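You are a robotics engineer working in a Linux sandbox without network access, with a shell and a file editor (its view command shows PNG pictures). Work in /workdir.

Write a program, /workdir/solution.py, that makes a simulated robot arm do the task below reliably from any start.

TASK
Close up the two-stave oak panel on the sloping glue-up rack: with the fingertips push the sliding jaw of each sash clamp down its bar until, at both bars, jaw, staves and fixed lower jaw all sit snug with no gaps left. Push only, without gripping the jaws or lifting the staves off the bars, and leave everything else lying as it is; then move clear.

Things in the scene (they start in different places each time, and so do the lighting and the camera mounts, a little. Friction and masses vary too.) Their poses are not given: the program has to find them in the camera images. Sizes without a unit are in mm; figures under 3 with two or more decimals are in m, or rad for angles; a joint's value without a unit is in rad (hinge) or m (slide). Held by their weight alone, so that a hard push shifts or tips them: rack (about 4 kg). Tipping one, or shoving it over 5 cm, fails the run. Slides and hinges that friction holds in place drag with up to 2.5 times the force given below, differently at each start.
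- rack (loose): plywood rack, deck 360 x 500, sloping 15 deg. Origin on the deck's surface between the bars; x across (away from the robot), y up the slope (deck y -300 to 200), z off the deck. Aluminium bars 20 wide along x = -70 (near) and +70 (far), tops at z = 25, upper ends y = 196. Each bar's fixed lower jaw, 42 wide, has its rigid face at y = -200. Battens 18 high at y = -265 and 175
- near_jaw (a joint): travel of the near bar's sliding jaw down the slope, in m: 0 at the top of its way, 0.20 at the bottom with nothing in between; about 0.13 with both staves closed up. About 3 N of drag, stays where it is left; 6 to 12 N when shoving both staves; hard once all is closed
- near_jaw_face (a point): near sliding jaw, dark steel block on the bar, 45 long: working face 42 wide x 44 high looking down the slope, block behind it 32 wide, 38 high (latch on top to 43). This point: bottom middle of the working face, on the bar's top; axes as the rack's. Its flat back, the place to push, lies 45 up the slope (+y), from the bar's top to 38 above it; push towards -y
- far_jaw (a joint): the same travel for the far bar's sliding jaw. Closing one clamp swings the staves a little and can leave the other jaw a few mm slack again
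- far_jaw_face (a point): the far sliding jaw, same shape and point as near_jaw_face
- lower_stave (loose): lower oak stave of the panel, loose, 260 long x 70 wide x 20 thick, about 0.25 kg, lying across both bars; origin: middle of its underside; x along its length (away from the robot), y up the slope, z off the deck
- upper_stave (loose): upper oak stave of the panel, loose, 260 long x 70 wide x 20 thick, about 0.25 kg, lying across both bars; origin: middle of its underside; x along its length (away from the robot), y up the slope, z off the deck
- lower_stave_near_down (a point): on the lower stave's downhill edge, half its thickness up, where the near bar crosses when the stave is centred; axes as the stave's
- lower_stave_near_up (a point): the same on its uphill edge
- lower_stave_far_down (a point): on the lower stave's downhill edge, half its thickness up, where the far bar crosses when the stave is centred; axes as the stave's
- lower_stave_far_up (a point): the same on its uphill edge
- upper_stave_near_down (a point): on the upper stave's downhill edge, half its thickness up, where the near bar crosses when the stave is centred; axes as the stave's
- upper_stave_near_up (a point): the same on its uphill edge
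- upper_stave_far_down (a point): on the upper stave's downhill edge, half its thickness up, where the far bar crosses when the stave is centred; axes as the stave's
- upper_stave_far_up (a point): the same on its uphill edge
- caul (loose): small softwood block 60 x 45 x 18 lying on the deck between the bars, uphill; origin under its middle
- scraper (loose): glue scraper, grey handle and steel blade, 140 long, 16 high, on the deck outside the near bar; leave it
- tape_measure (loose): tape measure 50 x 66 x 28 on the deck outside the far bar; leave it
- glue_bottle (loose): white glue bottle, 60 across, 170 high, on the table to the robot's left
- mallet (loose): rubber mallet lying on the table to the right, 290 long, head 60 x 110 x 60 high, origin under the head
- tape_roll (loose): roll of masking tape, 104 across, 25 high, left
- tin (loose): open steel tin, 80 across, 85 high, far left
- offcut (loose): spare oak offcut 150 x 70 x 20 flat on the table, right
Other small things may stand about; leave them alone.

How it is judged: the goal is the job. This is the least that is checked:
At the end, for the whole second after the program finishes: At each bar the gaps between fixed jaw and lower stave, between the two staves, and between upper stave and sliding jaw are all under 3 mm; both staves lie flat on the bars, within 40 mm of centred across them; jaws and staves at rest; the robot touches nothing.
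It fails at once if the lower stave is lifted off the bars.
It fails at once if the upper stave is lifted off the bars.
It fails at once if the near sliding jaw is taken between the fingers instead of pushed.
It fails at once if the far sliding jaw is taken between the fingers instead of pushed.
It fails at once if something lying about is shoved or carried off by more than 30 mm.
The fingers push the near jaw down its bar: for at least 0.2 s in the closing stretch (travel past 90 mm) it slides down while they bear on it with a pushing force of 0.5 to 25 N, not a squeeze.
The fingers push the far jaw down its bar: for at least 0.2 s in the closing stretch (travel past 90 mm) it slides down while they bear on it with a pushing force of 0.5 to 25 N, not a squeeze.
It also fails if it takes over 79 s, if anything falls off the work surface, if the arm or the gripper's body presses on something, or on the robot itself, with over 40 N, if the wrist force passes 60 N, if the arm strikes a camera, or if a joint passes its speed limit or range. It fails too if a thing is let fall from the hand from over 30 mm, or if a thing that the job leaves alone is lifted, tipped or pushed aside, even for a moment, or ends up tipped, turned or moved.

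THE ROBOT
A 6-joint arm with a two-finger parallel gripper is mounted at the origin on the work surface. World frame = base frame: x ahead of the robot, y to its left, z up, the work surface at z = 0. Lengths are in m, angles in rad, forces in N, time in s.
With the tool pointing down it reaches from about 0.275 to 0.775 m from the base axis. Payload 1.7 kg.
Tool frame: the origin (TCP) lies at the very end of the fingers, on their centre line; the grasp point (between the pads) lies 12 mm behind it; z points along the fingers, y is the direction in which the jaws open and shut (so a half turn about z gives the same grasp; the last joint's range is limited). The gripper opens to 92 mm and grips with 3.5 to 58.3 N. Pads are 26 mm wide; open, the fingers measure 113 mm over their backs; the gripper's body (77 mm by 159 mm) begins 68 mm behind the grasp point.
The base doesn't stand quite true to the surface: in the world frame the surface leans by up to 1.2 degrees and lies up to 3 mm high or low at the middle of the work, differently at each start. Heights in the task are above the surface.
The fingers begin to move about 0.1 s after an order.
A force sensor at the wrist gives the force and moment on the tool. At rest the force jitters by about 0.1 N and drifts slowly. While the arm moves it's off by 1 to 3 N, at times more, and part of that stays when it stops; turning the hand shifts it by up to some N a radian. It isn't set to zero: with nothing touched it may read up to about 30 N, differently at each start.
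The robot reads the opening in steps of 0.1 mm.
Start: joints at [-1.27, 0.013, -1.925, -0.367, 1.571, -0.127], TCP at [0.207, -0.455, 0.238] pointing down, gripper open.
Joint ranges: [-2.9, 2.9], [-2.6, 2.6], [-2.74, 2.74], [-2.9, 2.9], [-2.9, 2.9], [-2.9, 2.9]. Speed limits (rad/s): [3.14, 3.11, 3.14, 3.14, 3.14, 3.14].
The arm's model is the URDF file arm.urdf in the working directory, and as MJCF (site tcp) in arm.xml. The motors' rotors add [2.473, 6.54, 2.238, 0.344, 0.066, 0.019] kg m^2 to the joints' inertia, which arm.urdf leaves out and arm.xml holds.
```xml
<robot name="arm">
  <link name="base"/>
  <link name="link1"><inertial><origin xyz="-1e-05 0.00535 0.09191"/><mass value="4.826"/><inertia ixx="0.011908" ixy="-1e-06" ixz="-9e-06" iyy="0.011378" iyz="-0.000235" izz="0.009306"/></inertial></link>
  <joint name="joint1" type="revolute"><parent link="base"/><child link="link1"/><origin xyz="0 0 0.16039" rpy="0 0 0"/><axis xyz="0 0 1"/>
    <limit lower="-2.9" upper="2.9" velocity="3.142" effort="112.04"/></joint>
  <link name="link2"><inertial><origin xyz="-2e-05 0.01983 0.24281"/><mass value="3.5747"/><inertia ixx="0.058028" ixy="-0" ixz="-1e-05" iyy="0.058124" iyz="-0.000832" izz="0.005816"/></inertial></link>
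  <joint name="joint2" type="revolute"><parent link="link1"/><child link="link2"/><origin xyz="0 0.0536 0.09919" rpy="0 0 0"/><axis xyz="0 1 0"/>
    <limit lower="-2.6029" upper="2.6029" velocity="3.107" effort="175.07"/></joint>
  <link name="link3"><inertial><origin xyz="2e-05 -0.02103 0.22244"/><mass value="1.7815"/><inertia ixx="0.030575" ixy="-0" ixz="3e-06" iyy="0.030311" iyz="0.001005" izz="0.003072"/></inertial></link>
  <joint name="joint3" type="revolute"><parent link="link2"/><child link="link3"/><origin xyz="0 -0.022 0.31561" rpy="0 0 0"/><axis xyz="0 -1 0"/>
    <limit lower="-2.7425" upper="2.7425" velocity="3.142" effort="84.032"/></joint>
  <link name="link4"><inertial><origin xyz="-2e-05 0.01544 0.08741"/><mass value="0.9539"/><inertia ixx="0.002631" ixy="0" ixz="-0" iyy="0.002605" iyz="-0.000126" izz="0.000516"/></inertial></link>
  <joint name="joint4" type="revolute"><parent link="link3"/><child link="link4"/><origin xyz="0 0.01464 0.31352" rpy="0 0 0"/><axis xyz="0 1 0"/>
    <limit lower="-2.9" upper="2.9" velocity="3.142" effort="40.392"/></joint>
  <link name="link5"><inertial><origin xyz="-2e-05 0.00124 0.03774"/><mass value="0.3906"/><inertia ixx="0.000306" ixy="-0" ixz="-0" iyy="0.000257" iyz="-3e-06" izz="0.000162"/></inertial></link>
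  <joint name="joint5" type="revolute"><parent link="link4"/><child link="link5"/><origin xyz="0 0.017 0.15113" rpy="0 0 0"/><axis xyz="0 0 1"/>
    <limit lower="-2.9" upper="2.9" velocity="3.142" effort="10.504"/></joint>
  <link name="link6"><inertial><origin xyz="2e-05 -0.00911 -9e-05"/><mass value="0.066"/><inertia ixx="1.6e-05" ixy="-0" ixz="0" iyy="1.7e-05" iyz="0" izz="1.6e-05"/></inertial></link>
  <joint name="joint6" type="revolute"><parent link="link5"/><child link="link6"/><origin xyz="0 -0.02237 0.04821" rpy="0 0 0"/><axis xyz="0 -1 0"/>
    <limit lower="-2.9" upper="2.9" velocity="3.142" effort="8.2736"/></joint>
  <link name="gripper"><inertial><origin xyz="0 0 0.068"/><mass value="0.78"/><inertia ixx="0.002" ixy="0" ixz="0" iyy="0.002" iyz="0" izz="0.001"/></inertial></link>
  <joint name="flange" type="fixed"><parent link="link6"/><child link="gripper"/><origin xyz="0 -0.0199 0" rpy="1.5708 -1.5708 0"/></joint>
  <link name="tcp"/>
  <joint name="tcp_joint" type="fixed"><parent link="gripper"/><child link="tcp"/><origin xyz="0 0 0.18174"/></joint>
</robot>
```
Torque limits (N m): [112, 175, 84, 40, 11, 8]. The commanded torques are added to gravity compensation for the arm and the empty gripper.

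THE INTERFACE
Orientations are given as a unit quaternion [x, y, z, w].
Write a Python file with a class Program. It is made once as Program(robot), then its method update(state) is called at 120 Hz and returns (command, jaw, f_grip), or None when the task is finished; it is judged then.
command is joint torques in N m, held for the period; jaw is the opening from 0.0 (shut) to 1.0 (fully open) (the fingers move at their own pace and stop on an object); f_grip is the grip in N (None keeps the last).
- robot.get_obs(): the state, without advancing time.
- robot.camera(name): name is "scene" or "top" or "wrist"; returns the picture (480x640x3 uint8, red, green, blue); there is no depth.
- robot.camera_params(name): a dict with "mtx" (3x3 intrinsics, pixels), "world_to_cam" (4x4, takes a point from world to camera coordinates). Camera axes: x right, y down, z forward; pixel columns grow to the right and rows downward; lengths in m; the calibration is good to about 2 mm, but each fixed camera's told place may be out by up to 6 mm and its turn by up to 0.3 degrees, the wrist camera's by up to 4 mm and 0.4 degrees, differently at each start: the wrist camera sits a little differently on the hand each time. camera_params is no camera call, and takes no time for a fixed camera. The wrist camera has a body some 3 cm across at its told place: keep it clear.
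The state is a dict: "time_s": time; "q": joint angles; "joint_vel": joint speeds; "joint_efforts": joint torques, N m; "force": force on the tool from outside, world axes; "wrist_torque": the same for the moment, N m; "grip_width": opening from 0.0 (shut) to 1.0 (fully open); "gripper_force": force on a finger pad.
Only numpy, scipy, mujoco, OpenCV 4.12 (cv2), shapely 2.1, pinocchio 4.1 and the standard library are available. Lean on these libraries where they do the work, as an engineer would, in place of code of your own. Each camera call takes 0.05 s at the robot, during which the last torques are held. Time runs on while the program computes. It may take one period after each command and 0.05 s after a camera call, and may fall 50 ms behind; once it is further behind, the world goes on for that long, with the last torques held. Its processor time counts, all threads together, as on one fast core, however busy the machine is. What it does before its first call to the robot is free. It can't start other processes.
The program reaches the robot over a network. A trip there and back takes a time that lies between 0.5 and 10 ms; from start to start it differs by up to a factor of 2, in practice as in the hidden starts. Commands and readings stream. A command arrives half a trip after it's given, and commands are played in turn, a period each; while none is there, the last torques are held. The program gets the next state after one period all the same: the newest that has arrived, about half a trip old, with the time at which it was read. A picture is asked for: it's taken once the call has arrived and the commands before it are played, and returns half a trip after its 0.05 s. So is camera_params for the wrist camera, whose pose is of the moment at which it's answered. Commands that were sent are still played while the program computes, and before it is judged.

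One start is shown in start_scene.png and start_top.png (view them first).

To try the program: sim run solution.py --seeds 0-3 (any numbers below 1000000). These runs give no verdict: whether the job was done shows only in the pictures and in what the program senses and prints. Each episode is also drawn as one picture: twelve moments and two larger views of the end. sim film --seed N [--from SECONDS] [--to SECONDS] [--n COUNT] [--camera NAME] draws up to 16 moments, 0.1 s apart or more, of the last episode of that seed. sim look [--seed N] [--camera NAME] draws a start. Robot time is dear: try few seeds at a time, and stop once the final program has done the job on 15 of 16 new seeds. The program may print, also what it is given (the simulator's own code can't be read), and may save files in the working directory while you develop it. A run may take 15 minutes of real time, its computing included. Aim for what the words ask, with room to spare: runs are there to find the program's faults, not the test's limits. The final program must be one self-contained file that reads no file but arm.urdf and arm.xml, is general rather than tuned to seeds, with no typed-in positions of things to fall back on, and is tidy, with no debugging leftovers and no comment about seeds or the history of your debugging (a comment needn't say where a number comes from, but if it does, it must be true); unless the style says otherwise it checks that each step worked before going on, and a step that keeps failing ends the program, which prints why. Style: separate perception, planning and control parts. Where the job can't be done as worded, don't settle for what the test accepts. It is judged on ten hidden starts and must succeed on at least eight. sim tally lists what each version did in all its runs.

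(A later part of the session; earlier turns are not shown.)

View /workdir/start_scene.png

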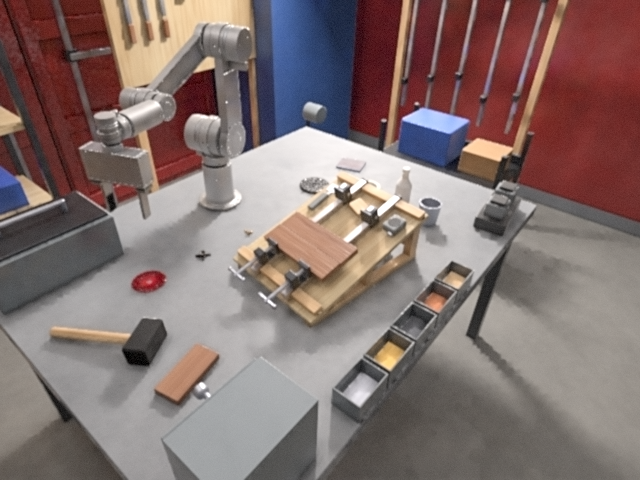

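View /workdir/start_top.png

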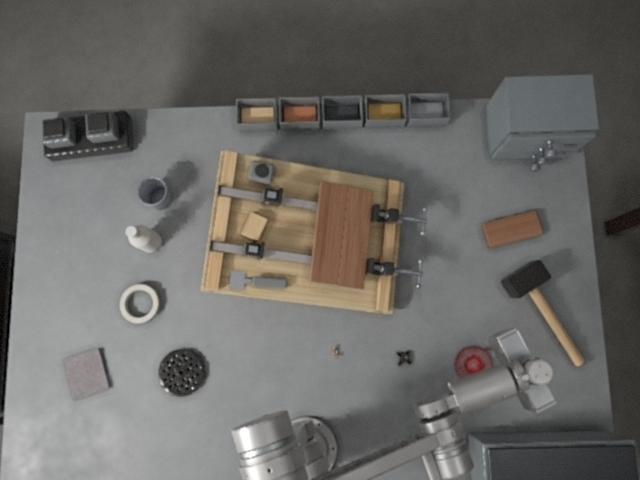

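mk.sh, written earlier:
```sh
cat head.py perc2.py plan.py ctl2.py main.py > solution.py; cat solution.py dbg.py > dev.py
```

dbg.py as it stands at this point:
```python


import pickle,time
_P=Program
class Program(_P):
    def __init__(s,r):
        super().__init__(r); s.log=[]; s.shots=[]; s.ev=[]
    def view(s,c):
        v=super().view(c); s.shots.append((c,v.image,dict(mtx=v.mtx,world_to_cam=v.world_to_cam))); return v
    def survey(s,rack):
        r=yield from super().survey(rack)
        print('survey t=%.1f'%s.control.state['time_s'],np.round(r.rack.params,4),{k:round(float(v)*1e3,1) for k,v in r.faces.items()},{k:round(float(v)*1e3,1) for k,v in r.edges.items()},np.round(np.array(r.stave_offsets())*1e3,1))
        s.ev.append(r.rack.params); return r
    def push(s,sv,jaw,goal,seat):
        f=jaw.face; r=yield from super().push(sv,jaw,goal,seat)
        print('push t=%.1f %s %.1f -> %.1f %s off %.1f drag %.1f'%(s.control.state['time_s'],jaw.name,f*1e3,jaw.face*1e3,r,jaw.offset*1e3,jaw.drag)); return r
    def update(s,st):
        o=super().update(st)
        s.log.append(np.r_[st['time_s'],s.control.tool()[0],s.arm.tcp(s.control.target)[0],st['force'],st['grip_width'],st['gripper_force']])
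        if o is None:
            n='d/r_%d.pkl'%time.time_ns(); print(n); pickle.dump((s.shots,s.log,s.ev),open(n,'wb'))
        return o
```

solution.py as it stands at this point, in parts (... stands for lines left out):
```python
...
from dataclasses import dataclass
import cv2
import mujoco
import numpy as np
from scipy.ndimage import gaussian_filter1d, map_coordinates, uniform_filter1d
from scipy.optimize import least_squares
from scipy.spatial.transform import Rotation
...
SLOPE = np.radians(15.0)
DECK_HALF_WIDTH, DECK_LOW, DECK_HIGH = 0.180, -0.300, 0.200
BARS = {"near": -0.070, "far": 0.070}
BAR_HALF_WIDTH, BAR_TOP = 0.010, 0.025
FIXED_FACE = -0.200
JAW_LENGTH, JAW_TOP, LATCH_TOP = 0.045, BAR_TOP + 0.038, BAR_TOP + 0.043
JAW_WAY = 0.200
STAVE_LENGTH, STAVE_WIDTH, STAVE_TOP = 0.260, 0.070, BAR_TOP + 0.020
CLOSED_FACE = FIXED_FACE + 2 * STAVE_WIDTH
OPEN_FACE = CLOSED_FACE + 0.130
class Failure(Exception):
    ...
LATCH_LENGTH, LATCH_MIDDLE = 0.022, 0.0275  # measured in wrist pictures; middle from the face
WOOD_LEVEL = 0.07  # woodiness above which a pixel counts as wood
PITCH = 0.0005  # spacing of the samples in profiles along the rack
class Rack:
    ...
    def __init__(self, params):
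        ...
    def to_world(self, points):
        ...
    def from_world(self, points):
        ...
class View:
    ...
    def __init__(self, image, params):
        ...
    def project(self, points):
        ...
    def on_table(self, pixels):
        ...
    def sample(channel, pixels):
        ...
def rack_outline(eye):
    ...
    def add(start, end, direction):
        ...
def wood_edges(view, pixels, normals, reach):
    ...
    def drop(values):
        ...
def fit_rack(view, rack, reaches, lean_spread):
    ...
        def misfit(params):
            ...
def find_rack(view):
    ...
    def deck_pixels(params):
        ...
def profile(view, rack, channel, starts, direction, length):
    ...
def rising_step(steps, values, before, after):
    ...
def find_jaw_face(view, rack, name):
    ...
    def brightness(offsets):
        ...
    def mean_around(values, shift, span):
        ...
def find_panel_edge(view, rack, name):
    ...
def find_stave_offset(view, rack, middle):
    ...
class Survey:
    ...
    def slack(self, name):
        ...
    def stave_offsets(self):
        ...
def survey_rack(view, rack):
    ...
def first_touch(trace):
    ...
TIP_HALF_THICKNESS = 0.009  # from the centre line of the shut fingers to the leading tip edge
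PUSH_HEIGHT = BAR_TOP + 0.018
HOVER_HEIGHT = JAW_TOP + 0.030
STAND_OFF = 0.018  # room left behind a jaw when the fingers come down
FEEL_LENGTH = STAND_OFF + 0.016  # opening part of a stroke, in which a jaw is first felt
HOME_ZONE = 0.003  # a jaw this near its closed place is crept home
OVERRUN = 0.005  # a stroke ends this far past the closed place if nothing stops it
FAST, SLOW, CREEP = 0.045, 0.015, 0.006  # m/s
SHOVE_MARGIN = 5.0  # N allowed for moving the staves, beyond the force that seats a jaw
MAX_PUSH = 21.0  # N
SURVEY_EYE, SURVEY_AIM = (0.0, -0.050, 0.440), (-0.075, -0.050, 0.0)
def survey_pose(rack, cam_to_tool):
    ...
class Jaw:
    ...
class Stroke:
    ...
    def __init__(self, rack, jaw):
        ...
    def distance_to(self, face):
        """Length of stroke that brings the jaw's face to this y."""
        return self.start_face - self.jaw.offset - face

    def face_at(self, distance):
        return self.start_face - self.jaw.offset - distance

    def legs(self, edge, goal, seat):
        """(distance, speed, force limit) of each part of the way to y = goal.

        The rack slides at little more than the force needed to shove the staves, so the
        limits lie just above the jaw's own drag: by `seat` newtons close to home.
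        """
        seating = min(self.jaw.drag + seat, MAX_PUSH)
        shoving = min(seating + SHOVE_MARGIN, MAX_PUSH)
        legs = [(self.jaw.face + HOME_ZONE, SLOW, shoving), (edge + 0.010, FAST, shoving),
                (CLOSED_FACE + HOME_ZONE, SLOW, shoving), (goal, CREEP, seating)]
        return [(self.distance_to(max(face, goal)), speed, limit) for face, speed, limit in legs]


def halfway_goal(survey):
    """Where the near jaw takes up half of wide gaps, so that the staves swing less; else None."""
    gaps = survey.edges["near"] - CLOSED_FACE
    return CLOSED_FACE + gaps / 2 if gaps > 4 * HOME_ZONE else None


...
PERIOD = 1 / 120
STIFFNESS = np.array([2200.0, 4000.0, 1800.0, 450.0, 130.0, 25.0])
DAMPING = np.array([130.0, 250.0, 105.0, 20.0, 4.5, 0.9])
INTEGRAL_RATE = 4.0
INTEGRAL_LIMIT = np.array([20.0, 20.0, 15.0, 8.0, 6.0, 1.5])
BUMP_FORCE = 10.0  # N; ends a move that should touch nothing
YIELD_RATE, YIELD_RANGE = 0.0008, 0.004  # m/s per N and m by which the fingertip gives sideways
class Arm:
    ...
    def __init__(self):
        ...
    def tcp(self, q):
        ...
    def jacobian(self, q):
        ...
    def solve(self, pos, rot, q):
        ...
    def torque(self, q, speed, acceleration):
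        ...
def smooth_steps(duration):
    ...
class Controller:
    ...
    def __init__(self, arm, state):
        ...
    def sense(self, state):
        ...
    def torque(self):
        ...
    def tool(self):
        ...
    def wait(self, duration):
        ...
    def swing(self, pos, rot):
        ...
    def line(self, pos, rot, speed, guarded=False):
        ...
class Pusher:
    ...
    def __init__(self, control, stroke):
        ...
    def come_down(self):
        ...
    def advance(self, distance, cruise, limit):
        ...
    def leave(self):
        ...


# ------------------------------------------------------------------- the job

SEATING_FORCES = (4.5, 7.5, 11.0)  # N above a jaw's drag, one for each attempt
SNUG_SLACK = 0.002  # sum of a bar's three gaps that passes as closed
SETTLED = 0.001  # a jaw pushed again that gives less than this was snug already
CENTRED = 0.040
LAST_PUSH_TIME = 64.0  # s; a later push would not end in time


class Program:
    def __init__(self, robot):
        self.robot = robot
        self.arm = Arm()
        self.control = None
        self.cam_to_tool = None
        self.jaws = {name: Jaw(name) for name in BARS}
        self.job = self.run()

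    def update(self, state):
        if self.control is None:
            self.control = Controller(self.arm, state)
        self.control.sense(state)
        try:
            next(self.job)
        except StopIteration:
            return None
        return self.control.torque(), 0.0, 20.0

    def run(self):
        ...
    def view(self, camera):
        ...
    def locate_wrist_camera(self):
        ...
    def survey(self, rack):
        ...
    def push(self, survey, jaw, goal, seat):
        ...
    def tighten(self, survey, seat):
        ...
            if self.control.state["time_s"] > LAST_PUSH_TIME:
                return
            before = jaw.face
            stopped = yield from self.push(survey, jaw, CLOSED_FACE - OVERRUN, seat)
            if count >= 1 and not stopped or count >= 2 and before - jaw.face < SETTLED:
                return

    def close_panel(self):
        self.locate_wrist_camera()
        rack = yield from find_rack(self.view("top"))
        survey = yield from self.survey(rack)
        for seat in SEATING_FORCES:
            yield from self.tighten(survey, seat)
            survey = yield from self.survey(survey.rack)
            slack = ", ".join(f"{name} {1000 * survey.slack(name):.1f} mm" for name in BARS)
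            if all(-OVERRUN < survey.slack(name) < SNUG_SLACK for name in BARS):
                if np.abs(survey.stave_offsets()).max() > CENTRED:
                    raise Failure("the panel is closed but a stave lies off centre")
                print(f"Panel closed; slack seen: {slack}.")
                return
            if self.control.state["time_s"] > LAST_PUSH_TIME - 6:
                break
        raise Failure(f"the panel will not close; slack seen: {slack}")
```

```bash
cd /workdir; python3 - <<'E'
s=open('plan.py').read()
s=s[:s.index("def halfway_goal")]
s=s.replace('''    def legs(self, edge, goal, seat):
        """(distance, speed, force limit) of each part of the way to y = goal.

        The rack slides at little more than the force needed to shove the staves, so the
        limits lie just above the jaw's own drag: by `seat` newtons close to home.
        """
        seating = min(self.jaw.drag + seat, MAX_PUSH)
        shoving = min(seating + SHOVE_MARGIN, MAX_PUSH)
        legs = [(self.jaw.face + HOME_ZONE, SLOW, shoving), (edge + 0.010, FAST, shoving),
                (CLOSED_FACE + HOME_ZONE, SLOW, shoving), (goal, CREEP, seating)]
        return [(self.distance_to(max(face, goal)), speed, limit) for face, speed, limit in legs]
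''','''    def limits(self, seat):
        """Force limits for shoving the staves and for seating the jaw.

        The loose rack slides at not much more, so they lie just above the jaw's own drag.
        """
        seating = self.jaw.drag + seat
        return min(seating + SHOVE_MARGIN, MAX_PUSH), min(seating, MAX_PUSH)

    def feeling_leg(self, edge, seat):
        """(distance, speed, force limit) in which to feel the jaw; None if needless or too short."""
        if self.jaw.felt or self.distance_to(edge) < FEEL_LENGTH + HOME_ZONE:
            return None
        return FEEL_LENGTH, SLOW, self.limits(seat)[0]

    def closing_legs(self, edge, seat):
        """Legs up to the jaw, on to the panel's edge at y = edge, through the gaps, and home."""
        shoving, seating = self.limits(seat)
        legs = [(self.jaw.face + HOME_ZONE, SLOW, shoving), (edge + 0.010, FAST, shoving),
                (CLOSED_FACE + HOME_ZONE, SLOW, shoving), (CLOSED_FACE - OVERRUN, CREEP, seating)]
        return [(self.distance_to(face), speed, limit) for face, speed, limit in legs]
''')
open('plan.py','w').write(s)
s=open('main.py').read()
a=s.index("    def push("); b=s.index("    def close_panel")
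s=s[:a]+'''    def push(self, survey, jaw, seat):
        """Push a jaw home. Returns True if it met a firm stop."""
        stroke, edge = Stroke(survey.rack, jaw), survey.edges[jaw.name]
        pusher = Pusher(self.control, stroke)
        if not (yield from pusher.come_down()):
            print(f"The fingers met something on the way down behind the {jaw.name} jaw.")
            return False
        stopped = False
        feeling = stroke.feeling_leg(edge, seat)
        if feeling:
            stopped = yield from pusher.advance(*feeling)
            touch = None if stopped else first_touch(pusher.trace)
            if touch:
                jaw.offset, jaw.drag, jaw.felt = STAND_OFF - touch[0], touch[1], True
        for leg in stroke.closing_legs(edge, seat):
            stopped = stopped or (yield from pusher.advance(*leg))
        jaw.face = min(jaw.face, stroke.face_at(pusher.reached))
        yield from pusher.leave()
        return stopped

    def tighten(self, survey, seat):
        """Push the jaws home in turn until one that was home before gives no further.

        Once both have had a push, one that ends without a firm stop calls for a fresh look.
        """
        for jaw in self.jaws:
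            jaw.face = survey.faces[jaw.name]
        for count, jaw in enumerate(self.jaws * 3):
            if self.control.state["time_s"] > LAST_PUSH_TIME:
                return
            before = jaw.face
            stopped = yield from self.push(survey, jaw, seat)
            if (count >= 1 and not stopped) or (count >= 2 and before - jaw.face < SETTLED):
                return

'''+s[b:]
s=s.replace("{name: Jaw(name) for name in BARS}","[Jaw(name) for name in BARS]")
s=s.replace("return self.control.torque(), 0.0, 20.0","return self.control.torque(), FINGERS_SHUT, GRIP_FORCE")
s=s.replace("CENTRED = 0.040\n","CENTRED = 0.040\nFINGERS_SHUT, GRIP_FORCE = 0.0, 20.0  # the fingers stay shut throughout, so they cannot grip a jaw\n")
s=s.replace("LAST_PUSH_TIME = 64.0  # s; a later push would not end in time","LAST_PUSH_TIME = 60.0  # s; a later push might not end in time")
open('main.py','w').write(s)
s=open('dbg.py').read()
s=s.replace("jaw,goal,seat","jaw,seat")
open('dbg.py','w').write(s)
E
sh mk.sh; cat > z5.py <<'E'
exec(open('solution.py').read())
import pickle,glob
np.set_printoptions(precision=3,suppress=True,linewidth=170)
def go(g):
    try:
        while True: next(g)
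    except StopIteration as e: return e.value
P=pickle.load(open(glob.glob('d/p0*')[0],'rb'))['top'][1]
arm=Arm(); c2t=np.array([[0,-.9687,-.2481,.0691],[1,0,0,.008],[0,-.2481,.9687,-.1611],[0,0,0,1]])
u,_,vt=np.linalg.svd(c2t[:3,:3]); c2t[:3,:3]=u@vt
for s in range(20,60):
    try: print(s,go(find_rack(View(cv2.imread(f'd/l_{s}.png')[:,:,::-1].copy(),P))).params[:4],end=' | ' if s%4!=3 else '\n')
    except Failure as e: print(s,e)
Q=[]
for x in (.49,.62):
  for y in (-.13,.1):
    for yaw in (-.36,.36):
        r=Rack([x,y,.115,yaw,0,0]); q=arm.solve(*survey_pose(r,c2t),np.array([-1.27,.013,-1.925,-.367,1.571,-.127])); Q.append(q)
        for n in BARS:
            st=Stroke(r,Jaw(n))
            for p in (st.hover,st.start,st.start+.16*st.direction): Q.append(arm.solve(p,st.rot,q))
print(np.min(Q,0),np.max(Q,0))
E
python3 z5.py; cat solution.py; awk 'length>101' solution.py
```

```text
20 [ 0.546 -0.041  0.087  0.01 ] | 21 too few of the rack's edges are visible
22 [ 0.569 -0.096  0.119  0.102] | 23 [ 0.563 -0.036  0.121 -0.228]
24 [ 0.548 -0.051  0.096  0.017] | 25 too few of the rack's edges are visible
26 [ 0.557 -0.103  0.114  0.132] | 27 [ 0.591 -0.087  0.097 -0.112]
28 [ 0.574  0.032  0.092 -0.252] | 29 [ 0.52  -0.046  0.127 -0.107] | 30 [ 0.553 -0.069  0.126  0.08 ] | 31 [ 0.564 -0.13   0.12   0.026]
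32 [ 0.545 -0.047  0.117 -0.093] | 33 [ 0.571 -0.039  0.131 -0.152] | 34 [0.516 0.003 0.086 0.116] | 35 [ 0.538 -0.051  0.13   0.303]
36 [ 0.543 -0.04   0.114 -0.056] | 37 too few of the rack's edges are visible
38 [ 0.554 -0.069  0.096  0.083] | 39 [ 0.548 -0.035  0.121 -0.114]
40 [ 0.575 -0.014  0.122 -0.244] | 41 [0.582 0.021 0.098 0.235] | 42 [ 0.562 -0.035  0.087  0.117] | 43 [ 0.57  -0.116  0.124  0.208]
44 [ 0.538 -0.089  0.132  0.289] | 45 [ 0.575 -0.033  0.111  0.201] | 46 [ 0.574 -0.099  0.104  0.104] | 47 too few of the rack's edges are visible
48 [ 0.562 -0.035  0.117  0.105] | 49 [ 0.546 -0.033  0.11   0.11 ] | 50 too few of the rack's edges are visible
51 [ 0.592 -0.087  0.133 -0.129]
52 [ 0.55  -0.025  0.104 -0.309] | 53 [0.534 0.002 0.111 0.275] | 54 too few of the rack's edges are visible
55 [ 0.585  0.026  0.096 -0.176]
56 [ 0.589 -0.143  0.108  0.167] | 57 [ 0.564 -0.045  0.116 -0.101] | 58 [ 0.565  0.044  0.121 -0.167] | 59 [ 0.579  0.017  0.092 -0.079]
[-0.77  -0.508 -2.368 -0.688  1.571 -1.058] [ 0.357  0.877 -0.571  0.508  1.844  0.717]
"""Close a two-stave panel by pushing the sliding jaws of two sash clamps down their bars.

Perception fits the rack's known shape to the pictures and measures jaws and staves on it.
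Planning turns that into tool poses and decides which jaw to push next.
Control follows the poses with a joint servo and limits the push by the wrist force.
Lengths are in m; "rack coordinates" are those of the task (x across, y up the slope).
"""
from dataclasses import dataclass

import cv2
import mujoco
import numpy as np
from scipy.ndimage import gaussian_filter1d, map_coordinates, uniform_filter1d
from scipy.optimize import least_squares
from scipy.spatial.transform import Rotation

cv2.setNumThreads(1)

# Sizes given in the task.
SLOPE = np.radians(15.0)
DECK_HALF_WIDTH, DECK_LOW, DECK_HIGH = 0.180, -0.300, 0.200
BARS = {"near": -0.070, "far": 0.070}
BAR_HALF_WIDTH, BAR_TOP = 0.010, 0.025
FIXED_FACE = -0.200
JAW_LENGTH, JAW_TOP, LATCH_TOP = 0.045, BAR_TOP + 0.038, BAR_TOP + 0.043
JAW_WAY = 0.200
STAVE_LENGTH, STAVE_WIDTH, STAVE_TOP = 0.260, 0.070, BAR_TOP + 0.020
CLOSED_FACE = FIXED_FACE + 2 * STAVE_WIDTH
OPEN_FACE = CLOSED_FACE + 0.130


class Failure(Exception):
    """A step did not work; the message says why."""


# ---------------------------------------------------------------- perception

LATCH_LENGTH, LATCH_MIDDLE = 0.022, 0.0275  # measured in wrist pictures; middle from the face
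WOOD_LEVEL = 0.07  # woodiness above which a pixel counts as wood
PITCH = 0.0005  # spacing of the samples in profiles along the rack


class Rack:
    """Pose of the rack from [x, y, z, yaw, lean about x, lean about y]."""

    def __init__(self, params):
        self.params = np.array(params, float)
        yaw, lean_x, lean_y = self.params[3:]
        self.rot = Rotation.from_euler("ZYX", [yaw, lean_y, SLOPE + lean_x]).as_matrix()
        self.origin = self.params[:3]

    def to_world(self, points):
        return np.asarray(points) @ self.rot.T + self.origin

    def from_world(self, points):
        return (np.asarray(points) - self.origin) @ self.rot


class View:
    """A calibrated picture, with colour measures: wood against grey, oak against plywood."""

    def __init__(self, image, params):
        self.image = image
        self.mtx = np.asarray(params["mtx"])
        self.world_to_cam = np.asarray(params["world_to_cam"])
        self.cam_to_world = np.linalg.inv(self.world_to_cam)
        red, green, blue = cv2.split(image.astype(np.float32))
        total = red + green + blue + 30
        self.log_brightness = np.log(total)
        self.warmth = red - blue
        self.woodiness = self.warmth / total
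        self.oakness = (red - green) / total - 0.35 * self.woodiness

    def project(self, points):
        cam = points @ self.world_to_cam[:3, :3].T + self.world_to_cam[:3, 3]
        return (cam @ self.mtx.T)[..., :2] / cam[..., 2:]

    def on_table(self, pixels):
        """Where the rays through the pixels meet z = 0."""
        rays = np.c_[pixels, np.ones(len(pixels))] @ np.linalg.inv(self.mtx).T
        rays = rays @ self.cam_to_world[:3, :3].T
        eye = self.cam_to_world[:3, 3]
        return eye - rays * eye[2] / rays[:, 2:]

    @staticmethod
    def sample(channel, pixels):
        """Bilinear samples, NaN outside the picture."""
        return map_coordinates(channel, [pixels[..., 1], pixels[..., 0]], order=1, cval=np.nan)


def rack_outline(eye):
    """Points on the edges where wood meets grey, and the direction from wood to grey.

    These are the rim of the deck and those top edges of the bars whose side is hidden
    from the eye (given in rack coordinates).
    """
    points, outward = [], []

    def add(start, end, direction):
        count = int(np.linalg.norm(np.subtract(end, start)) / 0.008)
        points.append(np.linspace(start, end, count))
        outward.append(np.tile(direction, (count, 1)))

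    for side in (-1, 1):
        x = side * DECK_HALF_WIDTH
        add((x, DECK_LOW + 0.06, 0), (x, DECK_HIGH - 0.05, 0), (side, 0, 0))
        for bar in BARS.values():
            x = bar + side * BAR_HALF_WIDTH
            if side * (eye[0] - x) < 0:
                add((x, CLOSED_FACE + 0.02, BAR_TOP), (x, DECK_HIGH - 0.015, BAR_TOP), (-side, 0, 0))
    for x0, x1 in ((-0.17, -0.10), (-0.04, 0.04), (0.10, 0.17)):
        add((x0, DECK_LOW, 0), (x1, DECK_LOW, 0), (0, -1, 0))
        add((x0, DECK_HIGH, 0), (x1, DECK_HIGH, 0), (0, 1, 0))
    return np.vstack(points), np.vstack(outward)


def wood_edges(view, pixels, normals, reach):
    """Search `reach` pixels along each normal for a step from wood to grey.

    Returns the offsets of the steps in pixels and which of them are clear.
    """
    pitch = 0.5
    offsets = np.arange(-reach - 3, reach + 3.01, pitch)
    lines = pixels[:, None] + offsets[:, None] * normals[:, None]
    profiles = view.sample(view.woodiness, lines)

    def drop(values):
        return np.nan_to_num(-gaussian_filter1d(values, 2.0, axis=1, order=1))

    rows = np.arange(len(pixels))
    best = 6 + np.argmax(drop(profiles)[:, 6:-6], axis=1)
    # The plain colour difference places the step; a ratio leans towards its darker side.
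    near = best[:, None] + np.arange(-6, 7)
    weight = np.maximum(drop(view.sample(view.warmth, lines))[rows[:, None], near], 0) ** 2 + 1e-9
    found = (weight * offsets[near]).sum(axis=1) / weight.sum(axis=1)
    wood, grey = profiles[rows, best - 6], profiles[rows, best + 6]
    return found, (wood > WOOD_LEVEL) & (grey < WOOD_LEVEL) & (wood - grey > 0.05)


def fit_rack(view, rack, reaches, lean_spread):
    """Refine the rack's pose on its edges, with one search and fit for each reach (pixels).

    Yields between the fits so that the servo keeps running.
    """
    for reach in reaches:
        points, outward = rack_outline(rack.from_world(view.cam_to_world[:3, 3]))
        pixels = view.project(rack.to_world(points))
        along = view.project(rack.to_world(points + 0.001 * np.cross(outward, (0, 0, 1)))) - pixels
        normals = np.c_[along[:, 1], -along[:, 0]] / np.linalg.norm(along, axis=1, keepdims=True)
        offsets, clear = wood_edges(view, pixels, normals, reach)
        if clear.sum() < 60:
            raise Failure("too few of the rack's edges are visible")
        points, normals = points[clear], normals[clear]
        targets = pixels[clear] + offsets[clear, None] * normals

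        def misfit(params):
            error = view.project(Rack(params).to_world(points)) - targets
            return np.r_[(error * normals).sum(axis=1), params[4:] / lean_spread]

        fit = least_squares(misfit, rack.params, loss="cauchy", f_scale=max(0.7, reach / 6),
                            x_scale=0.01, ftol=1e-4, max_nfev=12)
        rack = Rack(fit.x)
        yield
    agree = np.abs(fit.fun[:-2]) < 1.5
    across = outward[clear, 0] != 0
    if (agree & across).sum() < 35 or (agree & ~across).sum() < 12:
        raise Failure("the rack's shape does not match the picture")
    return rack


def find_rack(view):
    """Pose of the rack from the overhead picture, where it is the largest patch of wood."""
    hue = cv2.cvtColor(view.image, cv2.COLOR_RGB2HSV)[..., 0]
    wood = ((view.woodiness > WOOD_LEVEL) & (hue > 5) & (hue < 40)).astype(np.uint8)
    wood = cv2.morphologyEx(wood, cv2.MORPH_OPEN, np.ones((3, 3), np.uint8))
    contours = cv2.findContours(wood, cv2.RETR_EXTERNAL, cv2.CHAIN_APPROX_SIMPLE)[0]
    if not contours:
        raise Failure("no wood in the overhead picture")
    corners = cv2.boxPoints(cv2.minAreaRect(max(contours, key=cv2.contourArea)))
    ground = view.on_table(corners)
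    across = min(ground[1] - ground[0], ground[2] - ground[1], key=np.linalg.norm)
    across = across * np.sign(across @ ground.mean(axis=0))
    deck = np.array([(x, y, 0) for x in (-DECK_HALF_WIDTH, DECK_HALF_WIDTH)
                     for y in (DECK_LOW, DECK_HIGH)])
    guess = np.r_[ground.mean(axis=0), np.arctan2(across[1], across[0])]

    def deck_pixels(params):
        return view.project(Rack(np.r_[params, 0, 0]).to_world(deck))

    order = np.linalg.norm(deck_pixels(guess)[:, None] - corners, axis=2).argmin(axis=1)
    fit = least_squares(lambda params: (deck_pixels(params) - corners[order]).ravel(), guess)
    yield
    return (yield from fit_rack(view, Rack(np.r_[fit.x, 0, 0]), (12, 6, 3), np.radians(0.1)))


def profile(view, rack, channel, starts, direction, length):
    """Mean of a channel along parallel lines in rack coordinates, and the distances along them."""
    steps = np.arange(0, length, PITCH)
    points = np.asarray(starts)[:, None] + steps[:, None] * np.asarray(direction)
    values = view.sample(channel, view.project(rack.to_world(points)))
    return steps, np.nan_to_num(values).mean(axis=0)


def rising_step(steps, values, before, after):
    """Place and height of the best rise from a low stretch `before` to a high one `after` long."""
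    low, high, blur = int(before / PITCH), int(after / PITCH), 6
    total = np.r_[0, np.cumsum(values)]
    index = np.arange(low, len(values) - high)
    rise = (total[index + high] - total[index]) / high - (total[index] - total[index - low]) / low
    near = index[np.argmax(rise)] + np.arange(-blur, blur + 1)
    slope = np.maximum(gaussian_filter1d(values, 1.5, order=1)[near], 0) ** 2 + 1e-12
    return np.average(steps[near], weights=slope), rise.max()


def find_jaw_face(view, rack, name):
    """y of a sliding jaw's face, from its latch: a bright patch with dark steel all round it."""
    first, length = OPEN_FACE - JAW_WAY, JAW_WAY + JAW_LENGTH + 0.020

    def brightness(offsets):
        starts = [(BARS[name] + offset, first, LATCH_TOP) for offset in offsets]
        return profile(view, rack, view.log_brightness, starts, (0, 1, 0), length)

    def mean_around(values, shift, span):
        return np.roll(uniform_filter1d(values, int(span / PITCH)), -int(shift / PITCH))

    steps, middle = brightness(np.linspace(-0.004, 0.004, 5))
    half = LATCH_LENGTH / 2
    rims = [mean_around(middle, side * (half + 0.003), 0.003) for side in (-1, 1)]
    rims += [mean_around(brightness([side * 0.0105, side * 0.012])[1], 0, LATCH_LENGTH)
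             for side in (-1, 1)]
    latch = mean_around(middle, 0, LATCH_LENGTH - 0.004)
    contrast = latch - (np.max(rims, axis=0) + np.mean(rims, axis=0)) / 2
    best = np.argmax(contrast)
    if contrast[best] < 0.2:
        raise Failure(f"cannot see the {name} sliding jaw")
    # The centroid of the patch, clipped so that highlights do not pull it.
    near = np.abs(steps - steps[best]) < half + 0.004
    share = np.clip(1 + 2 * (middle[near] - latch[best] + contrast[best] / 4) / contrast[best], 0, 1)
    return first + np.average(steps[near], weights=share) - LATCH_MIDDLE


def find_panel_edge(view, rack, name):
    """y of the upper stave's uphill edge where it crosses a bar."""
    last = CLOSED_FACE + 0.075
    starts = [(BARS[name] + offset, last, STAVE_TOP) for offset in (-0.004, 0, 0.004)]
    steps, values = profile(view, rack, view.woodiness, starts, (0, -1, 0), 0.130)
    edge, rise = rising_step(steps, values, 0.015, 0.040)
    if rise < 0.04:
        raise Failure(f"cannot see the upper stave at the {name} bar")
    return last - edge


def find_stave_offset(view, rack, middle):
    """How far the stave that covers y = middle lies from centred across the bars."""
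    bare = [(x, 0.0, 0.0) for x in np.linspace(-0.04, 0.04, 5)]
    plywood = np.median(profile(view, rack, view.oakness, bare, (0, 1, 0), 0.150)[1])
    first = -DECK_HALF_WIDTH
    starts = [(first, middle + shift, STAVE_TOP) for shift in np.linspace(-0.015, 0.005, 5)]
    steps, values = profile(view, rack, view.oakness, starts, (1, 0, 0), 0.140)
    end, rise = rising_step(steps, np.maximum(values, plywood), 0.008, 0.030)
    if rise < 0.005:
        raise Failure("cannot see whether the staves are centred")
    return first + end + STAVE_LENGTH / 2


@dataclass
class Survey:
    """What one wrist picture tells: rack pose, and by bar the jaw's face and the panel's edge."""
    rack: Rack
    faces: dict
    edges: dict
    view: View

    def slack(self, name):
        """Sum of the three gaps at a bar."""
        return self.faces[name] - CLOSED_FACE

    def stave_offsets(self):
        """Sideways offsets of the two staves once they are closed up."""
        return [find_stave_offset(self.view, self.rack, FIXED_FACE + share * STAVE_WIDTH)
                for share in (0.5, 1.5)]


def survey_rack(view, rack):
    rack = yield from fit_rack(view, rack, (28, 12, 5, 3), np.radians(0.7))
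    return Survey(rack, {name: find_jaw_face(view, rack, name) for name in BARS},
                  {name: find_panel_edge(view, rack, name) for name in BARS}, view)


def first_touch(trace):
    """Distance at which the fingers met the jaw and the force of its drag, or None if not felt.

    The trace holds (distance, pushing force) from free air into the jaw's free run.
    """
    distance, force = np.array(trace).T
    steps = np.arange(0, distance[-1], PITCH)
    values = np.interp(steps, np.maximum.accumulate(distance), gaussian_filter1d(force, 2))
    touch, rise = rising_step(steps, values, 0.006, 0.006)
    if rise < 1.2:
        return None
    return touch, np.median(force[distance > touch + 0.002])


# ------------------------------------------------------------------ planning

TIP_HALF_THICKNESS = 0.009  # from the centre line of the shut fingers to the leading tip edge
PUSH_HEIGHT = BAR_TOP + 0.018
HOVER_HEIGHT = JAW_TOP + 0.030
STAND_OFF = 0.018  # room left behind a jaw when the fingers come down
FEEL_LENGTH = STAND_OFF + 0.016  # opening part of a stroke, in which a jaw is first felt
HOME_ZONE = 0.003  # a jaw this near its closed place is crept home
OVERRUN = 0.005  # a stroke ends this far past the closed place if nothing stops it
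FAST, SLOW, CREEP = 0.045, 0.015, 0.006  # m/s
SHOVE_MARGIN = 5.0  # N allowed for moving the staves, beyond the force that seats a jaw
MAX_PUSH = 21.0  # N
SURVEY_EYE, SURVEY_AIM = (0.0, -0.050, 0.440), (-0.075, -0.050, 0.0)


def survey_pose(rack, cam_to_tool):
    """Tool pose from which the wrist camera sees both clamps clear of the fingers."""
    eye = rack.to_world(SURVEY_EYE)
    forward = rack.to_world(SURVEY_AIM) - eye
    forward /= np.linalg.norm(forward)
    right = -rack.rot[:, 1]
    rot = np.column_stack([right, np.cross(forward, right), forward]) @ cam_to_tool[:3, :3].T
    return eye - rot @ cam_to_tool[:3, 3], rot


@dataclass
class Jaw:
    """What is known of a sliding jaw."""
    name: str
    face: float = OPEN_FACE  # y of its face
    offset: float = 0.0  # where the fingers feel it, less where the camera sees it
    drag: float = 7.5  # N; the most the task allows, until it is felt
    felt: bool = False


class Stroke:
    """One push with the shut fingers: down behind the jaw, then along the bar.

    The tool stands upright, so that on the slope the fingertip leads and meets the jaw's back.
    """

    def __init__(self, rack, jaw):
        self.jaw = jaw
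        self.start_face = jaw.face + jaw.offset + STAND_OFF
        y = self.start_face + JAW_LENGTH + TIP_HALF_THICKNESS
        self.rot = Rotation.from_euler("ZX", [rack.params[3], np.pi]).as_matrix()
        self.hover = rack.to_world((BARS[jaw.name], y, HOVER_HEIGHT))
        self.start = rack.to_world((BARS[jaw.name], y, PUSH_HEIGHT))
        self.direction, self.normal = -rack.rot[:, 1], rack.rot[:, 2]

    def distance_to(self, face):
        """Length of stroke that brings the jaw's face to this y."""
        return self.start_face - self.jaw.offset - face

    def face_at(self, distance):
        return self.start_face - self.jaw.offset - distance

    def limits(self, seat):
        """Force limits for shoving the staves and for seating the jaw.

        The loose rack slides at not much more, so they lie just above the jaw's own drag.
        """
        seating = self.jaw.drag + seat
        return min(seating + SHOVE_MARGIN, MAX_PUSH), min(seating, MAX_PUSH)

    def feeling_leg(self, edge, seat):
        """(distance, speed, force limit) in which to feel the jaw; None if needless or too short."""
        if self.jaw.felt or self.distance_to(edge) < FEEL_LENGTH + HOME_ZONE:
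            return None
        return FEEL_LENGTH, SLOW, self.limits(seat)[0]

    def closing_legs(self, edge, seat):
        """Legs up to the jaw, on to the panel's edge at y = edge, through the gaps, and home."""
        shoving, seating = self.limits(seat)
        legs = [(self.jaw.face + HOME_ZONE, SLOW, shoving), (edge + 0.010, FAST, shoving),
                (CLOSED_FACE + HOME_ZONE, SLOW, shoving), (CLOSED_FACE - OVERRUN, CREEP, seating)]
        return [(self.distance_to(face), speed, limit) for face, speed, limit in legs]


# ------------------------------------------------------------------- control

PERIOD = 1 / 120
STIFFNESS = np.array([2200.0, 4000.0, 1800.0, 450.0, 130.0, 25.0])
DAMPING = np.array([130.0, 250.0, 105.0, 20.0, 4.5, 0.9])
INTEGRAL_RATE = 4.0
INTEGRAL_LIMIT = np.array([20.0, 20.0, 15.0, 8.0, 6.0, 1.5])
BUMP_FORCE = 10.0  # N; ends a move that should touch nothing
YIELD_RATE, YIELD_RANGE = 0.0008, 0.004  # m/s per N and m by which the fingertip gives sideways


class Arm:
    """Kinematics and dynamics of the arm (gravity is compensated by the robot)."""

    def __init__(self):
        self.model = mujoco.MjModel.from_xml_path("arm.xml")
        self.model.opt.gravity[:] = 0.0
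        self.data = mujoco.MjData(self.model)

    def tcp(self, q):
        """Position and rotation of the tool."""
        self.data.qpos[:] = q
        mujoco.mj_kinematics(self.model, self.data)
        return self.data.site_xpos[0].copy(), self.data.site_xmat[0].reshape(3, 3).copy()

    def jacobian(self, q):
        self.tcp(q)
        mujoco.mj_comPos(self.model, self.data)
        jac = np.zeros((6, 6))
        mujoco.mj_jacSite(self.model, self.data, jac[:3], jac[3:], 0)
        return jac

    def solve(self, pos, rot, q):
        """Joint angles near q that put the tool at the pose."""
        q = q.copy()
        for _ in range(60):
            p, r = self.tcp(q)
            error = np.r_[pos - p, cv2.Rodrigues(rot @ r.T)[0].ravel()]
            if np.abs(error).max() < 2e-5:
                if np.all(np.abs(q) < self.model.jnt_range[:, 1] - 0.1):
                    return q
                break
            jac = self.jacobian(q)
            step = np.linalg.solve(jac.T @ jac + 1e-6 * np.eye(6), jac.T @ error)
            q += step * min(1.0, 0.3 / np.abs(step).max())
        raise Failure(f"the tool cannot reach {np.round(pos, 3)}")

    def torque(self, q, speed, acceleration):
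        self.data.qpos[:] = q
        self.data.qvel[:] = speed
        self.data.qacc[:] = acceleration
        mujoco.mj_inverse(self.model, self.data)
        return self.data.qfrc_inverse.copy()


def smooth_steps(duration):
    """Minimum-jerk progress from 0 to 1, one value a period."""
    u = np.linspace(0, 1, max(2, int(duration / PERIOD)) + 1)[1:]
    return u ** 3 * (10 - 15 * u + 6 * u ** 2)


class Controller:
    """Joint servo and the motions built on it. Motions are generators that yield each period."""

    def __init__(self, arm, state):
        self.arm = arm
        self.state = state
        self.force = np.array(state["force"])
        self.target = np.array(state["q"])
        self.last_target = self.target
        self.last_speed = np.zeros(6)
        self.integral = np.zeros(6)

    def sense(self, state):
        self.state = state
        self.force = self.force + 0.3 * (state["force"] - self.force)

    def torque(self):
        speed = (self.target - self.last_target) / PERIOD
        acceleration = np.clip((speed - self.last_speed) / PERIOD, -5, 5)
        self.last_target, self.last_speed = self.target, speed
        spring = STIFFNESS * (self.target - self.state["q"])
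        self.integral = np.clip(self.integral + INTEGRAL_RATE * PERIOD * spring,
                                -INTEGRAL_LIMIT, INTEGRAL_LIMIT)
        return (self.arm.torque(self.target, speed, acceleration) + spring + self.integral
                + DAMPING * (speed - self.state["joint_vel"]))

    def tool(self):
        return self.arm.tcp(self.state["q"])

    def wait(self, duration):
        for _ in range(int(duration / PERIOD)):
            yield

    def swing(self, pos, rot):
        """Move through free space along a line in joint space."""
        start = self.target
        way = self.arm.solve(pos, rot, start) - start
        for share in smooth_steps(max(1.2, 1.7 * np.abs(way).max())):
            self.target = start + share * way
            yield

    def line(self, pos, rot, speed, guarded=False):
        """Move the tool along a straight line; if guarded, stop and return False on a touch."""
        start, start_rot = self.arm.tcp(self.target)
        turn = cv2.Rodrigues(rot @ start_rot.T)[0]
        rest = self.force
        for share in smooth_steps(0.35 + np.linalg.norm(pos - start) / speed):
            if guarded and np.linalg.norm(self.force - rest) > BUMP_FORCE:
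                return False
            self.target = self.arm.solve(start + share * (pos - start),
                                         cv2.Rodrigues(share * turn)[0] @ start_rot, self.target)
            yield
        return True


class Pusher:
    """Drives the fingertip along a stroke, watching the wrist force."""

    def __init__(self, control, stroke):
        self.control, self.stroke = control, stroke
        self.rest = control.force
        self.ordered, self.speed, self.reached = 0.0, 0.0, 0.0
        self.aside = np.zeros(3)
        self.trace = []

    def come_down(self):
        control, stroke = self.control, self.stroke
        yield from control.line(stroke.hover, stroke.rot, 0.20)
        yield from control.wait(0.1)
        if not (yield from control.line(stroke.start, stroke.rot, 0.08, guarded=True)):
            yield from control.line(stroke.hover, stroke.rot, 0.08)
            return False
        yield from control.wait(0.25)
        self.rest = control.force
        return True

    def advance(self, distance, cruise, limit):
        """Go on to the distance; returns True if the force limit stopped the fingers first."""
        control, stroke = self.control, self.stroke
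        while self.reached < distance:
            load = control.force - self.rest
            push = -load @ stroke.direction
            self.reached = (control.tool()[0] - stroke.start) @ stroke.direction
            self.trace.append((self.reached, push))
            if push > limit or np.linalg.norm(load) > limit + BUMP_FORCE:
                return True
            wanted = min(cruise, 0.002 * (limit + 1 - push) if cruise < FAST else cruise)
            self.speed += np.clip(wanted - self.speed, -0.4 * PERIOD, 0.15 * PERIOD)
            self.ordered += self.speed * PERIOD
            # Give way to side forces, but bear down a little, which steadies the rack.
            side = load + push * (stroke.direction - 0.3 * stroke.normal)
            self.aside = np.clip(self.aside + YIELD_RATE * PERIOD * side, -YIELD_RANGE, YIELD_RANGE)
            control.target = control.arm.solve(
                stroke.start + self.aside + self.ordered * stroke.direction, stroke.rot,
                control.target)
            yield
        return False

    def leave(self):
        """Back off from the jaw and rise."""
        control, stroke = self.control, self.stroke
        back = self.aside + (self.reached - 0.012) * stroke.direction
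        yield from control.line(stroke.start + back, stroke.rot, 0.20)
        yield from control.wait(0.1)
        yield from control.line(stroke.hover + back, stroke.rot, 0.15)


# ------------------------------------------------------------------- the job

SEATING_FORCES = (4.5, 7.5, 11.0)  # N above a jaw's drag, one for each attempt
SNUG_SLACK = 0.002  # sum of a bar's three gaps that passes as closed
SETTLED = 0.001  # a jaw pushed again that gives less than this was snug already
CENTRED = 0.040
FINGERS_SHUT, GRIP_FORCE = 0.0, 20.0  # the fingers stay shut throughout, so they cannot grip a jaw
LAST_PUSH_TIME = 60.0  # s; a later push might not end in time


class Program:
    def __init__(self, robot):
        self.robot = robot
        self.arm = Arm()
        self.control = None
        self.cam_to_tool = None
        self.jaws = [Jaw(name) for name in BARS]
        self.job = self.run()

    def update(self, state):
        if self.control is None:
            self.control = Controller(self.arm, state)
        self.control.sense(state)
        try:
            next(self.job)
        except StopIteration:
            return None
        return self.control.torque(), FINGERS_SHUT, GRIP_FORCE

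    def run(self):
        try:
            yield from self.close_panel()
        except Failure as failure:
            print(f"Stopped: {failure}.")
        yield from self.control.wait(0.3)

    def view(self, camera):
        return View(self.robot.camera(camera), self.robot.camera_params(camera))

    def locate_wrist_camera(self):
        tool = np.eye(4)
        tool[:3, 3], tool[:3, :3] = self.control.tool()
        world_to_cam = self.robot.camera_params("wrist")["world_to_cam"]
        self.cam_to_tool = np.linalg.inv(world_to_cam @ tool)

    def survey(self, rack):
        """Take the hand up clear of the rack and measure it from there; looks up to three times."""
        for looks_left in (2, 1, 0):
            pos, rot = survey_pose(rack, self.cam_to_tool)
            yield from self.control.swing(pos + (0, 0, 0.015 * (2 - looks_left)), rot)
            yield from self.control.wait(0.4)
            try:
                return (yield from survey_rack(self.view("wrist"), rack))
            except Failure:
                if not looks_left:
                    raise

    def push(self, survey, jaw, seat):
        """Push a jaw home. Returns True if it met a firm stop."""
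        stroke, edge = Stroke(survey.rack, jaw), survey.edges[jaw.name]
        pusher = Pusher(self.control, stroke)
        if not (yield from pusher.come_down()):
            print(f"The fingers met something on the way down behind the {jaw.name} jaw.")
            return False
        stopped = False
        feeling = stroke.feeling_leg(edge, seat)
        if feeling:
            stopped = yield from pusher.advance(*feeling)
            touch = None if stopped else first_touch(pusher.trace)
            if touch:
                jaw.offset, jaw.drag, jaw.felt = STAND_OFF - touch[0], touch[1], True
        for leg in stroke.closing_legs(edge, seat):
            stopped = stopped or (yield from pusher.advance(*leg))
        jaw.face = min(jaw.face, stroke.face_at(pusher.reached))
        yield from pusher.leave()
        return stopped

    def tighten(self, survey, seat):
        """Push the jaws home in turn until one that was home before gives no further.

        Once both have had a push, one that ends without a firm stop calls for a fresh look.
        """
        for jaw in self.jaws:
            jaw.face = survey.faces[jaw.name]
        for count, jaw in enumerate(self.jaws * 3):
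            if self.control.state["time_s"] > LAST_PUSH_TIME:
                return
            before = jaw.face
            stopped = yield from self.push(survey, jaw, seat)
            if (count >= 1 and not stopped) or (count >= 2 and before - jaw.face < SETTLED):
                return

    def close_panel(self):
        self.locate_wrist_camera()
        rack = yield from find_rack(self.view("top"))
        survey = yield from self.survey(rack)
        for seat in SEATING_FORCES:
            yield from self.tighten(survey, seat)
            survey = yield from self.survey(survey.rack)
            slack = ", ".join(f"{name} {1000 * survey.slack(name):.1f} mm" for name in BARS)
            if all(-OVERRUN < survey.slack(name) < SNUG_SLACK for name in BARS):
                if np.abs(survey.stave_offsets()).max() > CENTRED:
                    raise Failure("the panel is closed but a stave lies off centre")
                print(f"Panel closed; slack seen: {slack}.")
                return
            if self.control.state["time_s"] > LAST_PUSH_TIME - 6:
                break
        raise Failure(f"the panel will not close; slack seen: {slack}")
```

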